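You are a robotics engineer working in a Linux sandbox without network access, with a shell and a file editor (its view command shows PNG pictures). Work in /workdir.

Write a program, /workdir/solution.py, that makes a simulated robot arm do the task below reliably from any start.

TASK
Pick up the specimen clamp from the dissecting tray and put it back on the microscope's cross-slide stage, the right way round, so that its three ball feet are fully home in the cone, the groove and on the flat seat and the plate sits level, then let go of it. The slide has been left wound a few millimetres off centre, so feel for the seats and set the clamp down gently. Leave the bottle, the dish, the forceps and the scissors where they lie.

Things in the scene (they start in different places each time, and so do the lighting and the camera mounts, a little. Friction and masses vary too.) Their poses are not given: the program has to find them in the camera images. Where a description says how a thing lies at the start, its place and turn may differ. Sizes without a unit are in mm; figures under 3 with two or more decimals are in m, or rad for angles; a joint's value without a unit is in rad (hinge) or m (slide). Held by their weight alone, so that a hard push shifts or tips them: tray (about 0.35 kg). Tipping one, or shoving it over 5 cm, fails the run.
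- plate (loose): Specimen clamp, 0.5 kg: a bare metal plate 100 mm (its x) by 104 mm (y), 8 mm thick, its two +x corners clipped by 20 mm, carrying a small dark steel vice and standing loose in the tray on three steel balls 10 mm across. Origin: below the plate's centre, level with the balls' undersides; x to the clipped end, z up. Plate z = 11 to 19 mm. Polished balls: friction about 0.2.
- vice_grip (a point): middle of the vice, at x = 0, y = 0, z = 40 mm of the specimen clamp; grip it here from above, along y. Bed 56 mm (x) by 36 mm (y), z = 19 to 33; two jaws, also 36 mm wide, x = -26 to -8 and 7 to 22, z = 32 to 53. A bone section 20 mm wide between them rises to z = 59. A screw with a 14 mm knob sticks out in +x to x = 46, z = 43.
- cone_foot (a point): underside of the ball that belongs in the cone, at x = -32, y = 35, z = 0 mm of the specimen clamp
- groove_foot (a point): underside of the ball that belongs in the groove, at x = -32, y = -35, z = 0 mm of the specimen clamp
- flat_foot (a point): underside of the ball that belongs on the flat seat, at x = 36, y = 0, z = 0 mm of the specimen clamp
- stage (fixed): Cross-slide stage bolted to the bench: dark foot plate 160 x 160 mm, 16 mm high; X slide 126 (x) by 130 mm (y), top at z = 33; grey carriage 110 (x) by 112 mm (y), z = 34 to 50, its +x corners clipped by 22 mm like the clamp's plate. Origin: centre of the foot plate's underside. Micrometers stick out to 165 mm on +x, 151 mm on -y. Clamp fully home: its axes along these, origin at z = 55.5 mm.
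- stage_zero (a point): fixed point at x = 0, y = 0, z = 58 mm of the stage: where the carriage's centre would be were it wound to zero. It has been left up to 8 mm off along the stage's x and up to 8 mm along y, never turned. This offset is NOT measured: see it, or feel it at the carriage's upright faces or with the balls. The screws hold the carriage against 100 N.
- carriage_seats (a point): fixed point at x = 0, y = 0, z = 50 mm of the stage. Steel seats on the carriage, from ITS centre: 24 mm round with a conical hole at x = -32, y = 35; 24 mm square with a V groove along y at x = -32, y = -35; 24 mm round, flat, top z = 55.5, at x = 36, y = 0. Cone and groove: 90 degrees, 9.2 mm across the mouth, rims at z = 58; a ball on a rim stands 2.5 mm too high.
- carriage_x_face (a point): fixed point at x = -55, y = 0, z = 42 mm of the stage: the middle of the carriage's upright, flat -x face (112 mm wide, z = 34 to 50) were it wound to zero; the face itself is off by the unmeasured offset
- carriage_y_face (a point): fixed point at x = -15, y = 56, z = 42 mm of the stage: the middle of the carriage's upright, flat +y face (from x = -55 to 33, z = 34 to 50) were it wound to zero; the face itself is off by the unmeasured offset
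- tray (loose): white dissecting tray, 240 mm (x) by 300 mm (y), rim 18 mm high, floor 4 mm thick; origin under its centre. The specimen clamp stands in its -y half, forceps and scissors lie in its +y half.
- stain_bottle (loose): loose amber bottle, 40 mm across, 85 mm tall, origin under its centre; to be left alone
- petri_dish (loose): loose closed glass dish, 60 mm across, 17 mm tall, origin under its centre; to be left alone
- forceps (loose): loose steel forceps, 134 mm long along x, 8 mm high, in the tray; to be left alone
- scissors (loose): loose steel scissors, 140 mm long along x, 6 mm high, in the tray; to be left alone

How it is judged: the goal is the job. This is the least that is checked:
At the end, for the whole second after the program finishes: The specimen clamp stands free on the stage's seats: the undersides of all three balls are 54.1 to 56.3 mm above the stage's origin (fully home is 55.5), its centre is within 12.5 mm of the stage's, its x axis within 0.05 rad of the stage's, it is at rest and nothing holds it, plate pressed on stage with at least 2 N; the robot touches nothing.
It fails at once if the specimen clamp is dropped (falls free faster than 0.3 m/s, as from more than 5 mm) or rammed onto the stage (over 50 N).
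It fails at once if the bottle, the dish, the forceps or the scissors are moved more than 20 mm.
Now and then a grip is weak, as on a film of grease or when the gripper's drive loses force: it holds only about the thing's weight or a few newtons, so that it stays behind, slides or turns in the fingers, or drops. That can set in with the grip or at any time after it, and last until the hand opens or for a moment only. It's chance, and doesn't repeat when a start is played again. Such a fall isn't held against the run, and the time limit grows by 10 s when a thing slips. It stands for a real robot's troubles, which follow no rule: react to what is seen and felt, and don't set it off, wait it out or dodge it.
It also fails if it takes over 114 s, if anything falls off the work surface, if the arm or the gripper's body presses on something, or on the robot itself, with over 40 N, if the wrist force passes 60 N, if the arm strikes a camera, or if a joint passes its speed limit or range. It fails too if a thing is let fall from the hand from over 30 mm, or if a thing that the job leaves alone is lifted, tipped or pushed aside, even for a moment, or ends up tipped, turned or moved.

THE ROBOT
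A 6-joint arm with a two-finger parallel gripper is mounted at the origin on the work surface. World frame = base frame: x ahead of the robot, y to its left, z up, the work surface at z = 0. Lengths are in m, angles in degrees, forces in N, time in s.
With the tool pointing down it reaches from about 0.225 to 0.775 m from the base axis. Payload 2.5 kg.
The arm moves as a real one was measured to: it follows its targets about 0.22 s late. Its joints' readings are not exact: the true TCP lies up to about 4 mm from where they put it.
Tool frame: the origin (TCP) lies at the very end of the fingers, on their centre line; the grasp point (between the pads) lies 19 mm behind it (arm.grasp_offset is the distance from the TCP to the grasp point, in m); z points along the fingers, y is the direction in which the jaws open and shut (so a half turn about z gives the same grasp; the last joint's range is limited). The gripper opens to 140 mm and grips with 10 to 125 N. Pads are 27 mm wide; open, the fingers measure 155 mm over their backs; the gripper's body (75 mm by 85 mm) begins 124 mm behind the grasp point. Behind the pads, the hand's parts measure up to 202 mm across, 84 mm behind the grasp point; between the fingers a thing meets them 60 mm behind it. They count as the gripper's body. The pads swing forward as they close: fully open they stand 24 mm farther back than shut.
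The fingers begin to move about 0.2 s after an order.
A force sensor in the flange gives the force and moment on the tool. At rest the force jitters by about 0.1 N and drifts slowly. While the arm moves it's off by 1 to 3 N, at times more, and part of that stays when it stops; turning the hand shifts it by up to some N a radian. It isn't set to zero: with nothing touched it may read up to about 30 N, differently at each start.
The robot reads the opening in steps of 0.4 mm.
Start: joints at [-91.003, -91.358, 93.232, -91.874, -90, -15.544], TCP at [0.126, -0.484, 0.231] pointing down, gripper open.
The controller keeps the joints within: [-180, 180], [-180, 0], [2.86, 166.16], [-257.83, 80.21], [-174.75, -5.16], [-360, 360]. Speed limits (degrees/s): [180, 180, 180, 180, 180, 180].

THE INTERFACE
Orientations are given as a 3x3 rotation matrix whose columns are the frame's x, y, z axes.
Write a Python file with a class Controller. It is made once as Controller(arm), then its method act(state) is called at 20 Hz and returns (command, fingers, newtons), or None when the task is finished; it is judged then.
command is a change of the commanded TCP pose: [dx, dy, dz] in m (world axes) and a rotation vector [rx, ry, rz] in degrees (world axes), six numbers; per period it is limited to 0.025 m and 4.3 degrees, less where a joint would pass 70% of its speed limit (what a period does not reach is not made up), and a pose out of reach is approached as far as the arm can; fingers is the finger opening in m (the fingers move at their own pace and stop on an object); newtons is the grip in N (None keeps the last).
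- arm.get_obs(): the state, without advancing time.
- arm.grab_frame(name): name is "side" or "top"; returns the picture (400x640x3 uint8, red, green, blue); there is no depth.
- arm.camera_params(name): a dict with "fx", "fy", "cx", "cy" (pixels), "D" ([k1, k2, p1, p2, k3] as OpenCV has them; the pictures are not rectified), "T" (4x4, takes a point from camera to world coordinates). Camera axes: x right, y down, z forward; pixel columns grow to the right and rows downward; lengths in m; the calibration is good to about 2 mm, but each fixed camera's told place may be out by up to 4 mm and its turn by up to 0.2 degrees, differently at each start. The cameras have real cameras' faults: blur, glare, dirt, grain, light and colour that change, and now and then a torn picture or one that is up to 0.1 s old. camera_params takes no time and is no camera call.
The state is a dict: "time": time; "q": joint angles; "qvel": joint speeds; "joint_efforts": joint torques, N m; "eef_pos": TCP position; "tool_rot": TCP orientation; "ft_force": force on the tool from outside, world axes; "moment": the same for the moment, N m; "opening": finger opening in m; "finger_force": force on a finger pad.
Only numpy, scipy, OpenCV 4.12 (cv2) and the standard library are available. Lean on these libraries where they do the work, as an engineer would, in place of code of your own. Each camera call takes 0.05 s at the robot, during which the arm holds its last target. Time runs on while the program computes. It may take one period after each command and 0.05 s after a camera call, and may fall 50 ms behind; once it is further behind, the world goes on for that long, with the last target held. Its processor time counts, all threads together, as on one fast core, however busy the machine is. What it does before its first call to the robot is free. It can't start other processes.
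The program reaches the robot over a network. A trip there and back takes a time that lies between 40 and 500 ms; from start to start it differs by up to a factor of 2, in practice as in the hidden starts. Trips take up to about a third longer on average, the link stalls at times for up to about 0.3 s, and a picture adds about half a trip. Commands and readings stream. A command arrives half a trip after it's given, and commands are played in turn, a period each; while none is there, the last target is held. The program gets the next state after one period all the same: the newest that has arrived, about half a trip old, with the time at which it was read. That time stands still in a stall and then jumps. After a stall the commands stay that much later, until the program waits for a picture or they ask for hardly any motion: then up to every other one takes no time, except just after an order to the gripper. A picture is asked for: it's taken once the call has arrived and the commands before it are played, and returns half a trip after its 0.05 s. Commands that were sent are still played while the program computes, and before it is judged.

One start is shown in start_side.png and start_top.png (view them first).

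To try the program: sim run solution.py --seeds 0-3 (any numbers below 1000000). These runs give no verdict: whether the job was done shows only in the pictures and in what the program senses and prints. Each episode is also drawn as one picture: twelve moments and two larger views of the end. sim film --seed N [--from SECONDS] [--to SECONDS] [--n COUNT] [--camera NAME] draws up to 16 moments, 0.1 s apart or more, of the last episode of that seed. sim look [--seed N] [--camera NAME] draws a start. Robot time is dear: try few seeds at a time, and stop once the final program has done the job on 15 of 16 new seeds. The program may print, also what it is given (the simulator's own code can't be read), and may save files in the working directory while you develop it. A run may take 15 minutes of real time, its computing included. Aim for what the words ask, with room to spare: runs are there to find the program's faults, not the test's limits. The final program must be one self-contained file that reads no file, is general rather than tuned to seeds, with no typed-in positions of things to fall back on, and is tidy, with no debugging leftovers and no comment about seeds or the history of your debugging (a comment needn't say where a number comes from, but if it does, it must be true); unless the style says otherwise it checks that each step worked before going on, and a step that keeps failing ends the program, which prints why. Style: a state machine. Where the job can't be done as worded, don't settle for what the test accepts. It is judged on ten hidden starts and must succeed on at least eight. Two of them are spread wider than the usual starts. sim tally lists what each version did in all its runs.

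View /workdir/start_side.png

View /workdir/start_top.png

```bash
cd /workdir; ls -la; sim --help; sim run --help; sim look --help; sim film --help; nproc; python3 -V; python3 -c "import matplotlib"
```

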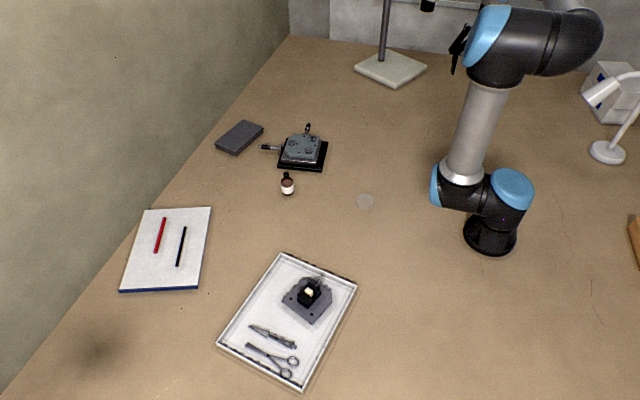

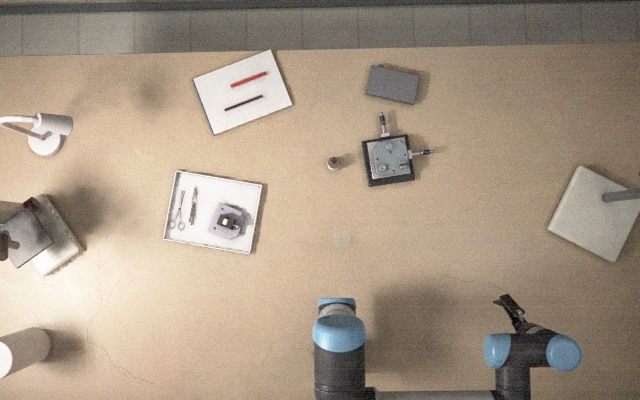

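```text
total 828
drwxr-xr-x  3 agent agent   4096 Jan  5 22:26 .
drwxr-xr-x 23 root  root    4096 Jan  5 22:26 ..
drwxr-xr-x  2 agent agent   4096 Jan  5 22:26 pics
-rw-r--r--  1 agent agent 384539 Jan  1  1970 start_side.png
-rw-r--r--  1 agent agent 446716 Jan  1  1970 start_top.png
usage: sim [-h] {run,look,film,tally} ...

positional arguments:
  {run,look,film,tally}

options:
  -h, --help            show this help message and exit
usage: sim run [-h] [--seeds SEEDS] [--film] program

positional arguments:
  program

options:
  -h, --help     show this help message and exit
  --seeds SEEDS
  --film
usage: sim look [-h] [--seed SEED] [--camera CAMERA]

options:
  -h, --help       show this help message and exit
  --seed SEED
  --camera CAMERA
usage: sim film [-h] [--seed SEED] [--from START] [--to STOP] [--n N]
                [--camera CAMERA]

options:
  -h, --help       show this help message and exit
  --seed SEED
  --from START
  --to STOP
  --n N
  --camera CAMERA
4
Python 3.13.15
Traceback (most recent call last):
  File "<string>", line 1, in <module>
    import matplotlib
ModuleNotFoundError: No module named 'matplotlib'
```

```bash
cd /workdir; mkdir -p data; cat > grab.py <<'E'
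import numpy as np, pickle, time, os
class Controller:
    def __init__(s, arm):
        s.arm=arm
    def act(s, st):
        a=s.arm
        d={'cam':{n:a.camera_params(n) for n in('top','side')},'st':st,'top':[],'side':[]}
        for i in range(5):
            for n in('top','side'):
                d[n].append(a.grab_frame(n))
        print(a.get_obs()['time'])
        f='data/g_%d.pkl'%time.time_ns()
        pickle.dump(d,open(f,'wb')); print(f)
        if len(os.listdir('data'))<2: print(st,d['cam'])
        return None
E
time sim run grab.py --seeds 0-11; sim look --seed 20; ls pics data; sim tally
```

```text
seed 0: ran (8.83 s)
  peaks (forces smoothed over 0.04 s; joint_speed as a share of its limit): {'wrist_N': 0.03, 'joint_speed': 0.0}
  printed:
    7.2833
    data/g_1799188001502745962.pkl
seed 1: ran (9.44 s)
  peaks (forces smoothed over 0.04 s; joint_speed as a share of its limit): {'wrist_N': 0.03, 'joint_speed': 0.0}
  printed:
    7.875
    data/g_1799188002161790393.pkl
seed 2: ran (8.88 s)
  peaks (forces smoothed over 0.04 s; joint_speed as a share of its limit): {'wrist_N': 0.03, 'joint_speed': 0.0}
  printed:
    7.35
    data/g_1799188001523193271.pkl
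seed 3: ran (8.35 s)
  peaks (forces smoothed over 0.04 s; joint_speed as a share of its limit): {'wrist_N': 0.03, 'joint_speed': 0.0}
  printed:
    6.8083
    data/g_1799188000890800668.pkl
    {'time': 0.0, 'q': array([-91.00265742, -91.35812043,  93.23169242, -91.87378245,
           -90.00021046, -15.5441158 ]), 'qvel': array([-0.07186291,  0.07339113,  0.03233174,  0.01274719,  0.0070434 ,
           -0.06763717]), 'joint_efforts': array([-2.36773943e-04, -2.25081370e+01, -2.37280289e+01, -2.65039353e+00,
           -1.17772574e-03, -1.47714463e-03]), 'eef_pos': array([ 0.12554873, -0.48398964,  0.23119886]), 'tool_rot': array([[ 2.51080476e-01, -9.67966216e-01, -3.73691929e-06],
           [-9.67966216e-01, -2.51080476e-01, -3.60836607e-06],
           [ 2.55450898e-06,  4.52320189e-06, -1.00000000e+00]]), 'ft_force': array([4.14728534, 0.0573508 , 0.53189444]), 'moment': array([-0.01527444, -0.05119612,  0.04339435]), 'finger_force': 0.0, 'opening': 0.13987} {'top': {'fx': 509.1, 'fy': 509.1, 'cx': 317.3, 'cy': 206.6, 'D': array([-0.0003,  0.    ,  0.    ,  0.    ,  0.    ]), 'T': array([[ 0.0233412 , -0.99871146,  0.04506236,  0.40215326],
           [-0.99971005, -0.02305029,  0.00696459,  0.06955982],
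           [-0.00591692, -0.04521186, -0.9989599 ,  1.76866966],
           [ 0.        ,  0.        ,  0.        ,  1.        ]])}, 'side': {'fx': 391.97, 'fy': 391.51, 'cx': 324.31, 'cy': 203.04, 'D': array([-5.293e-02,  5.821e-02,  7.000e-05,  2.400e-04, -1.911e-02]), 'T': array([[-0.95624277, -0.21231409,  0.20130197,  0.25366218],
           [-0.29247806,  0.67604255, -0.67633058,  0.8290678 ],
           [ 0.00750581, -0.70561264, -0.70855801,  0.89542375],
           [ 0.        ,  0.        ,  0.        ,  1.        ]])}}
seed 4: ran (7.98 s)
  peaks (forces smoothed over 0.04 s; joint_speed as a share of its limit): {'wrist_N': 0.03, 'joint_speed': 0.0}
  printed:
    6.475
    data/g_1799188012335711336.pkl
seed 5: ran (8.91 s)
  peaks (forces smoothed over 0.04 s; joint_speed as a share of its limit): {'wrist_N': 0.03, 'joint_speed': 0.0}
  printed:
    7.375
    data/g_1799188013216000614.pkl
seed 6: ran (8.56 s)
  peaks (forces smoothed over 0.04 s; joint_speed as a share of its limit): {'wrist_N': 0.03, 'joint_speed': 0.0}
  printed:
    7.0417
    data/g_1799188013353525616.pkl
seed 7: ran (6.74 s)
  peaks (forces smoothed over 0.04 s; joint_speed as a share of its limit): {'wrist_N': 0.03, 'joint_speed': 0.0}
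  printed:
    5.2583
    data/g_1799188012459796889.pkl
seed 8: ran (8.14 s)
  peaks (forces smoothed over 0.04 s; joint_speed as a share of its limit): {'wrist_N': 0.03, 'joint_speed': 0.0}
  printed:
    6.6417
    data/g_1799188024220950798.pkl
seed 9: ran (6.12 s)
  peaks (forces smoothed over 0.04 s; joint_speed as a share of its limit): {'wrist_N': 0.03, 'joint_speed': 0.0}
  printed:
    4.6917
    data/g_1799188022708574048.pkl
seed 10: ran (6.99 s)
  peaks (forces smoothed over 0.04 s; joint_speed as a share of its limit): {'wrist_N': 0.03, 'joint_speed': 0.0}
  printed:
    5.5167
    data/g_1799188024276068885.pkl
seed 11: ran (7.76 s)
  peaks (forces smoothed over 0.04 s; joint_speed as a share of its limit): {'wrist_N': 0.03, 'joint_speed': 0.0}
  printed:
    6.2667
    data/g_1799188025215820218.pkl
12 run
picture: /workdir/pics/look_1.png
data:
g_1799188000890800668.pkl
g_1799188001502745962.pkl
g_1799188001523193271.pkl
g_1799188002161790393.pkl
g_1799188012335711336.pkl
g_1799188012459796889.pkl
g_1799188013216000614.pkl
g_1799188013353525616.pkl
g_1799188022708574048.pkl
g_1799188024220950798.pkl
g_1799188024276068885.pkl
g_1799188025215820218.pkl

pics:
look_1.png
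version 1, grab.py: 12 runs, on seeds 0-11; peak wrist force 0 N, highest fall 0 mm, largest shift of a thing to be left alone 0 mm
The program as it stands hasn't run.

real	0m36.734s
user	0m0.028s
sys	0m0.000s
```

```bash
cd /workdir; cat > view.py <<'E'
import pickle,glob,numpy as np,cv2
D=[pickle.load(open(f,'rb')) for f in sorted(glob.glob('data/g_*.pkl'))]
for n in('top','side'):
    ims=[np.median(d[n],0).astype(np.uint8)[...,::-1] for d in D]
    cv2.imwrite(f'pics/all_{n}.png',np.vstack([np.hstack(ims[i:i+3]) for i in range(0,12,3)]))
    for d in D: print(n,d['cam'][n]['T'][:3,3].round(3),d['cam'][n]['T'][:3,2].round(3),d['cam'][n]['fx'],d['st']['q'].round(1))
E
python3 view.py
```

View /workdir/pics/all_top.png

View /workdir/pics/all_side.png

```text
top [0.402 0.07  1.769] [ 0.045  0.007 -0.999] 509.1 [-91.  -91.4  93.2 -91.9 -90.  -15.5]
top [0.394 0.059 1.742] [ 0.062 -0.001 -0.998] 509.1 [-91.  -91.4  93.2 -91.9 -90.  -15.5]
top [0.389 0.086 1.767] [ 0.066 -0.017 -0.998] 509.1 [-91.  -91.4  93.2 -91.9 -90.  -15.5]
top [0.379 0.069 1.764] [ 0.068  0.001 -0.998] 509.1 [-91.  -91.4  93.2 -91.9 -90.  -15.5]
top [0.38  0.056 1.769] [ 0.071  0.011 -0.997] 509.1 [-91.  -91.4  93.2 -91.9 -90.  -15.5]
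top [0.377 0.06  1.748] [ 0.07   0.011 -0.997] 509.1 [-91.  -91.4  93.2 -91.9 -90.  -15.5]
top [0.388 0.081 1.756] [ 0.058 -0.012 -0.998] 509.1 [-91.  -91.4  93.2 -91.9 -90.  -15.5]
top [0.416 0.055 1.757] [ 0.051 -0.002 -0.999] 509.1 [-91.  -91.4  93.2 -91.9 -90.  -15.5]
top [0.387 0.067 1.768] [ 0.068 -0.003 -0.998] 509.1 [-91.  -91.4  93.2 -91.9 -90.  -15.5]
top [0.41  0.079 1.758] [ 0.05  -0.016 -0.999] 509.1 [-91.  -91.4  93.2 -91.9 -90.  -15.5]
top [0.415 0.061 1.774] [ 0.035 -0.004 -0.999] 509.1 [-91.  -91.4  93.2 -91.9 -90.  -15.5]
top [0.386 0.061 1.774] [ 0.064  0.009 -0.998] 509.1 [-91.  -91.4  93.2 -91.9 -90.  -15.5]
side [0.254 0.829 0.895] [ 0.201 -0.676 -0.709] 391.97 [-91.  -91.4  93.2 -91.9 -90.  -15.5]
side [0.274 0.807 0.896] [ 0.198 -0.657 -0.728] 391.97 [-91.  -91.4  93.2 -91.9 -90.  -15.5]
side [0.269 0.824 0.931] [ 0.206 -0.651 -0.731] 391.97 [-91.  -91.4  93.2 -91.9 -90.  -15.5]
side [0.274 0.822 0.91 ] [ 0.193 -0.652 -0.733] 391.97 [-91.  -91.4  93.2 -91.9 -90.  -15.5]
side [0.289 0.795 0.924] [ 0.163 -0.649 -0.743] 391.97 [-91.  -91.4  93.2 -91.9 -90.  -15.5]
side [0.256 0.802 0.915] [ 0.197 -0.634 -0.748] 391.97 [-91.  -91.4  93.2 -91.9 -90.  -15.5]
side [0.258 0.819 0.914] [ 0.204 -0.661 -0.722] 391.97 [-91.  -91.4  93.2 -91.9 -90.  -15.5]
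side [0.275 0.806 0.907] [ 0.184 -0.667 -0.722] 391.97 [-91.  -91.4  93.2 -91.9 -90.  -15.5]
side [0.288 0.823 0.919] [ 0.192 -0.65  -0.735] 391.97 [-91.  -91.4  93.2 -91.9 -90.  -15.5]
side [0.289 0.81  0.933] [ 0.181 -0.65  -0.738] 391.97 [-91.  -91.4  93.2 -91.9 -90.  -15.5]
side [0.291 0.824 0.933] [ 0.181 -0.654 -0.734] 391.97 [-91.  -91.4  93.2 -91.9 -90.  -15.5]
side [0.28  0.805 0.936] [ 0.171 -0.631 -0.756] 391.97 [-91.  -91.4  93.2 -91.9 -90.  -15.5]
```

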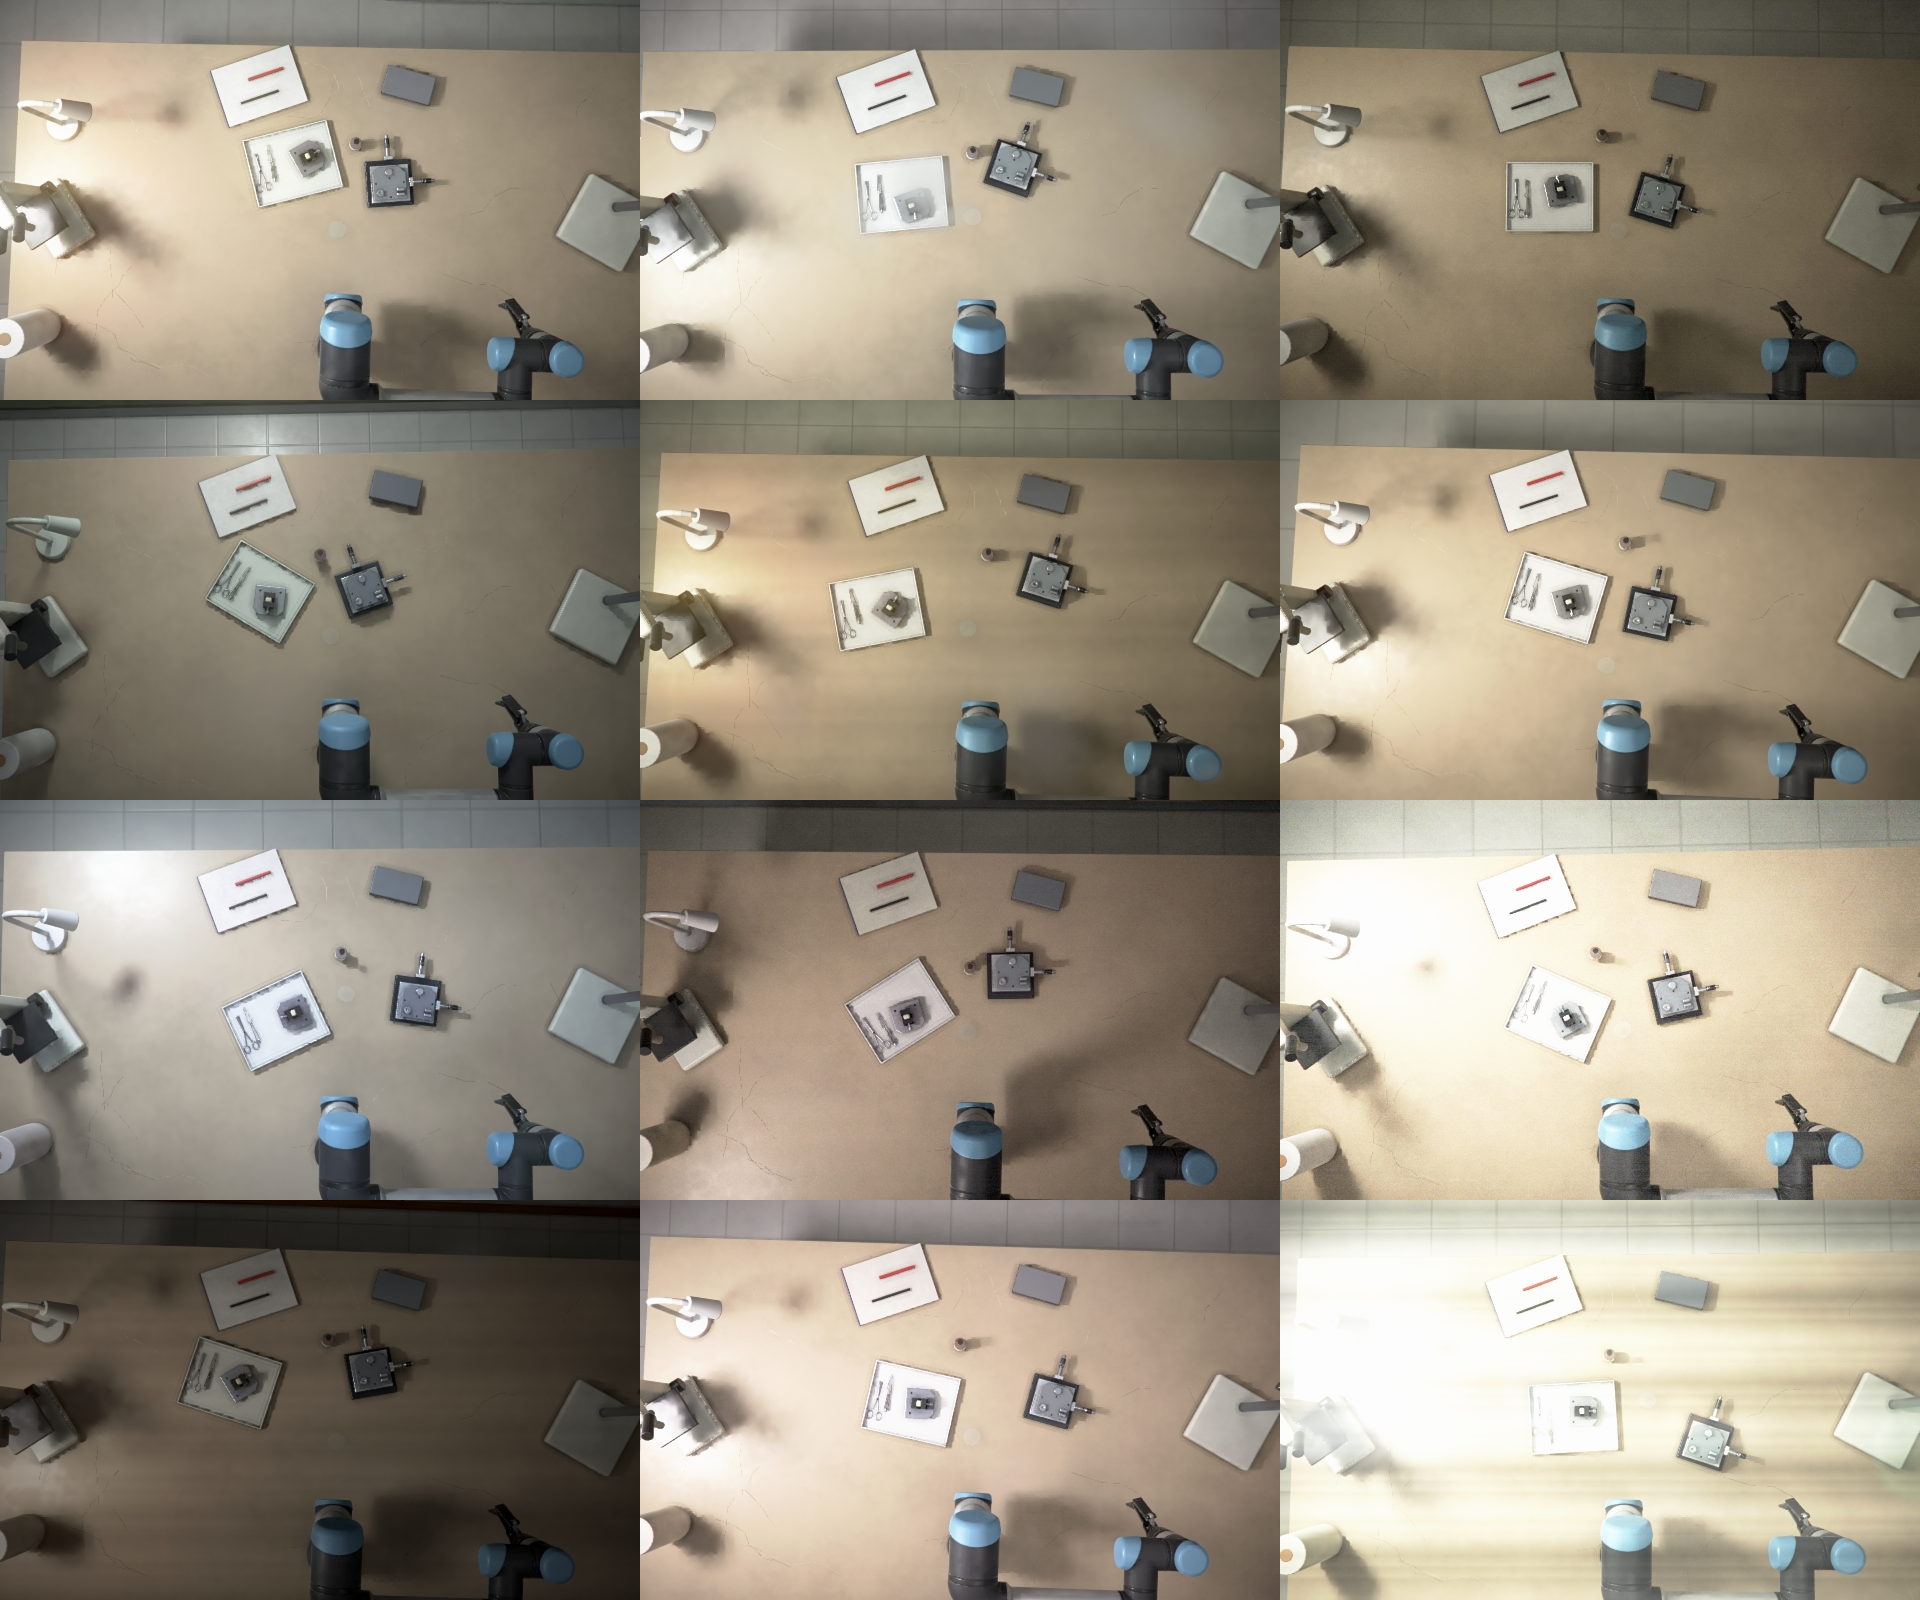

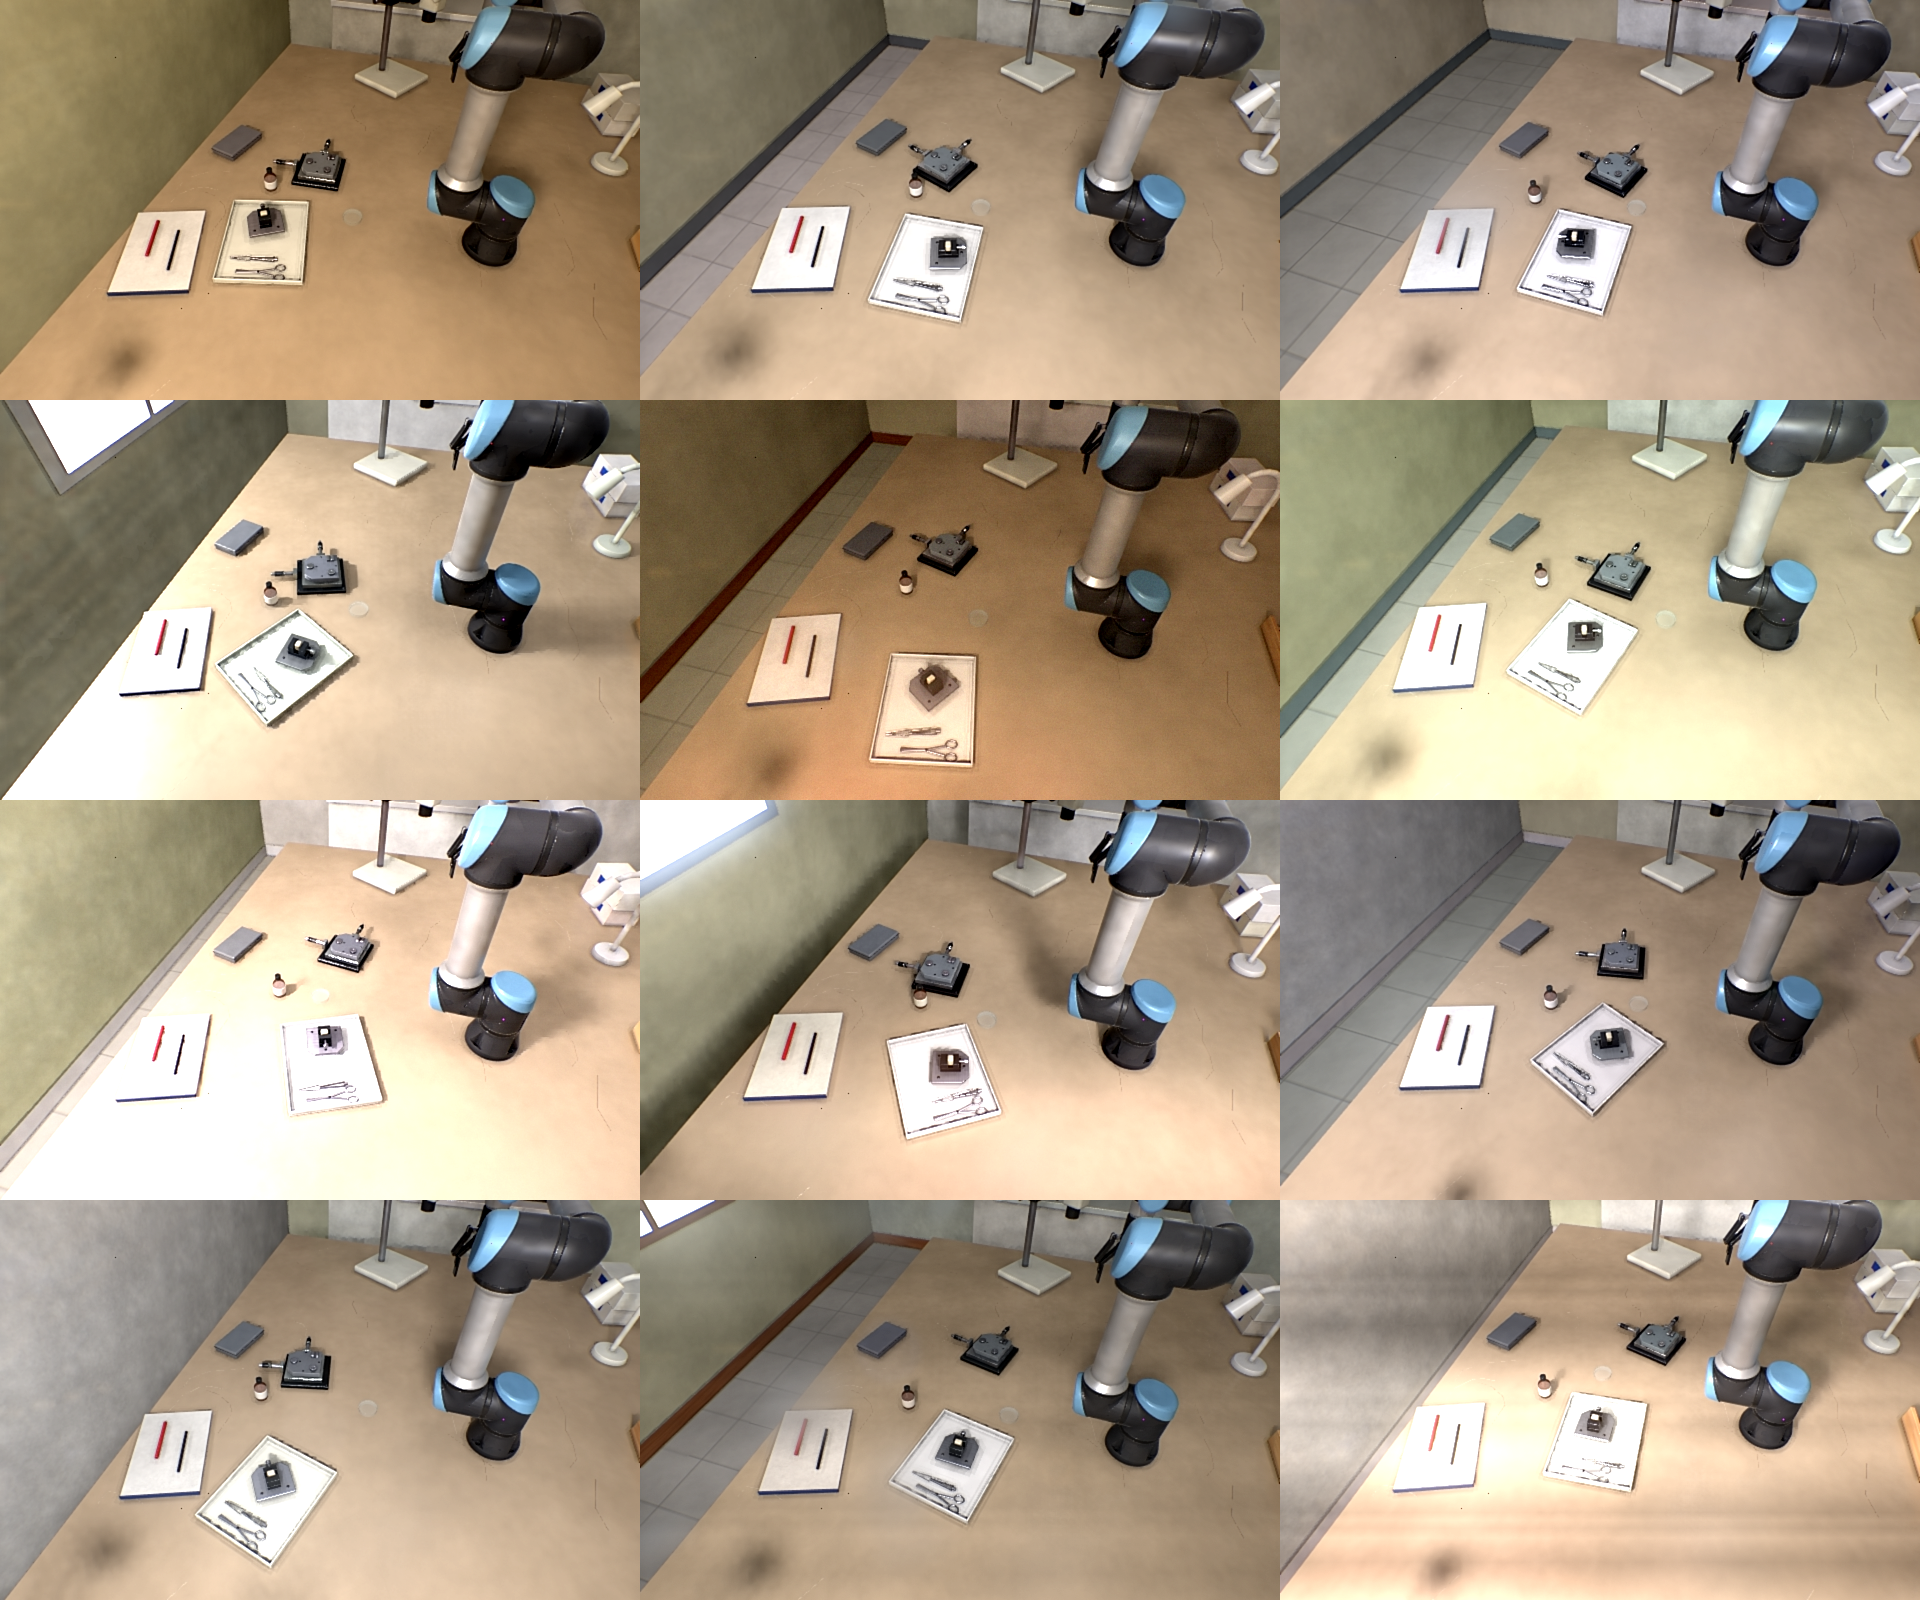

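```bash
cd /workdir; cat > view2.py <<'E'
import pickle,glob,numpy as np,cv2
D=[pickle.load(open(f,'rb')) for f in sorted(glob.glob('data/g_*.pkl'))]
cl=[(311,157),(273,207),(282,189),(269,202),(251,207),(291,204),(297,213),(268,214),(290,220),(240,182),(282,204),(305,211)]
sg=[(389,181),(373,167),(377,198),(364,189),(405,178),(370,212),(417,200),(371,173),(395,195),(371,170),(411,200),(426,241)]
def back(c,uv,z):
    d=c['T'][:3,:3]@[(uv[0]-c['cx'])/c['fx'],(uv[1]-c['cy'])/c['fy'],1];o=c['T'][:3,3];return o+d*(z-o[2])/d[2]
def pr(c,p):
    q=c['T'][:3,:3].T@(p-c['T'][:3,3]);return (q[0]/q[2]*c['fx']+c['cx'],q[1]/q[2]*c['fy']+c['cy'])
for nm,L,w in(('cl',cl,70),('sg',sg,100)):
    T=[]
    for d,uv in zip(D,L):
        p=back(d['cam']['top'],uv,.04);print(nm,p)
        for n in('top','side'):
            im=np.mean(d[n],0).astype(np.uint8)[...,::-1].copy()
            T.append(cv2.resize(cv2.getRectSubPix(im,(w,w),tuple(np.round(pr(d['cam'][n],p))+.5)),(330,330),interpolation=cv2.INTER_CUBIC))
    cv2.imwrite(f'pics/{nm}.png',np.vstack([np.hstack(T[i:i+6]) for i in range(0,24,6)]))
E
python3 view2.py
```

View /workdir/pics/cl.png

View /workdir/pics/sg.png

```text
cl [0.64911646 0.10707412 0.04      ]
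cl [0.49956578 0.20460939 0.04      ]
cl [0.56115602 0.17791577 0.04      ]
cl [0.51640187 0.23373227 0.04      ]
cl [0.49869205 0.30014627 0.04      ]
cl [0.50233049 0.16784848 0.04      ]
cl [0.46763823 0.12848284 0.04      ]
cl [0.47617534 0.21789612 0.04      ]
cl [0.46203976 0.1558682  0.04      ]
cl [0.57276634 0.3134811  0.04      ]
cl [0.48132385 0.17366666 0.04      ]
cl [0.48211222 0.11880431 0.04      ]
sg [ 0.57297135 -0.16035694  0.04      ]
sg [ 0.63246775 -0.13197874  0.04      ]
sg [ 0.53574993 -0.14641476  0.04      ]
sg [ 0.55416292 -0.09008773  0.04      ]
sg [ 0.60455224 -0.2237013   0.04      ]
sg [ 0.48290893 -0.09827911  0.04      ]
sg [ 0.50587475 -0.27820515  0.04      ]
sg [ 0.61934781 -0.12865343  0.04      ]
sg [ 0.53784783 -0.20376731  0.04      ]
sg [ 0.62496886 -0.12918926  0.04      ]
sg [ 0.50602458 -0.26597287  0.04      ]
sg [ 0.37735306 -0.29118389  0.04      ]
```

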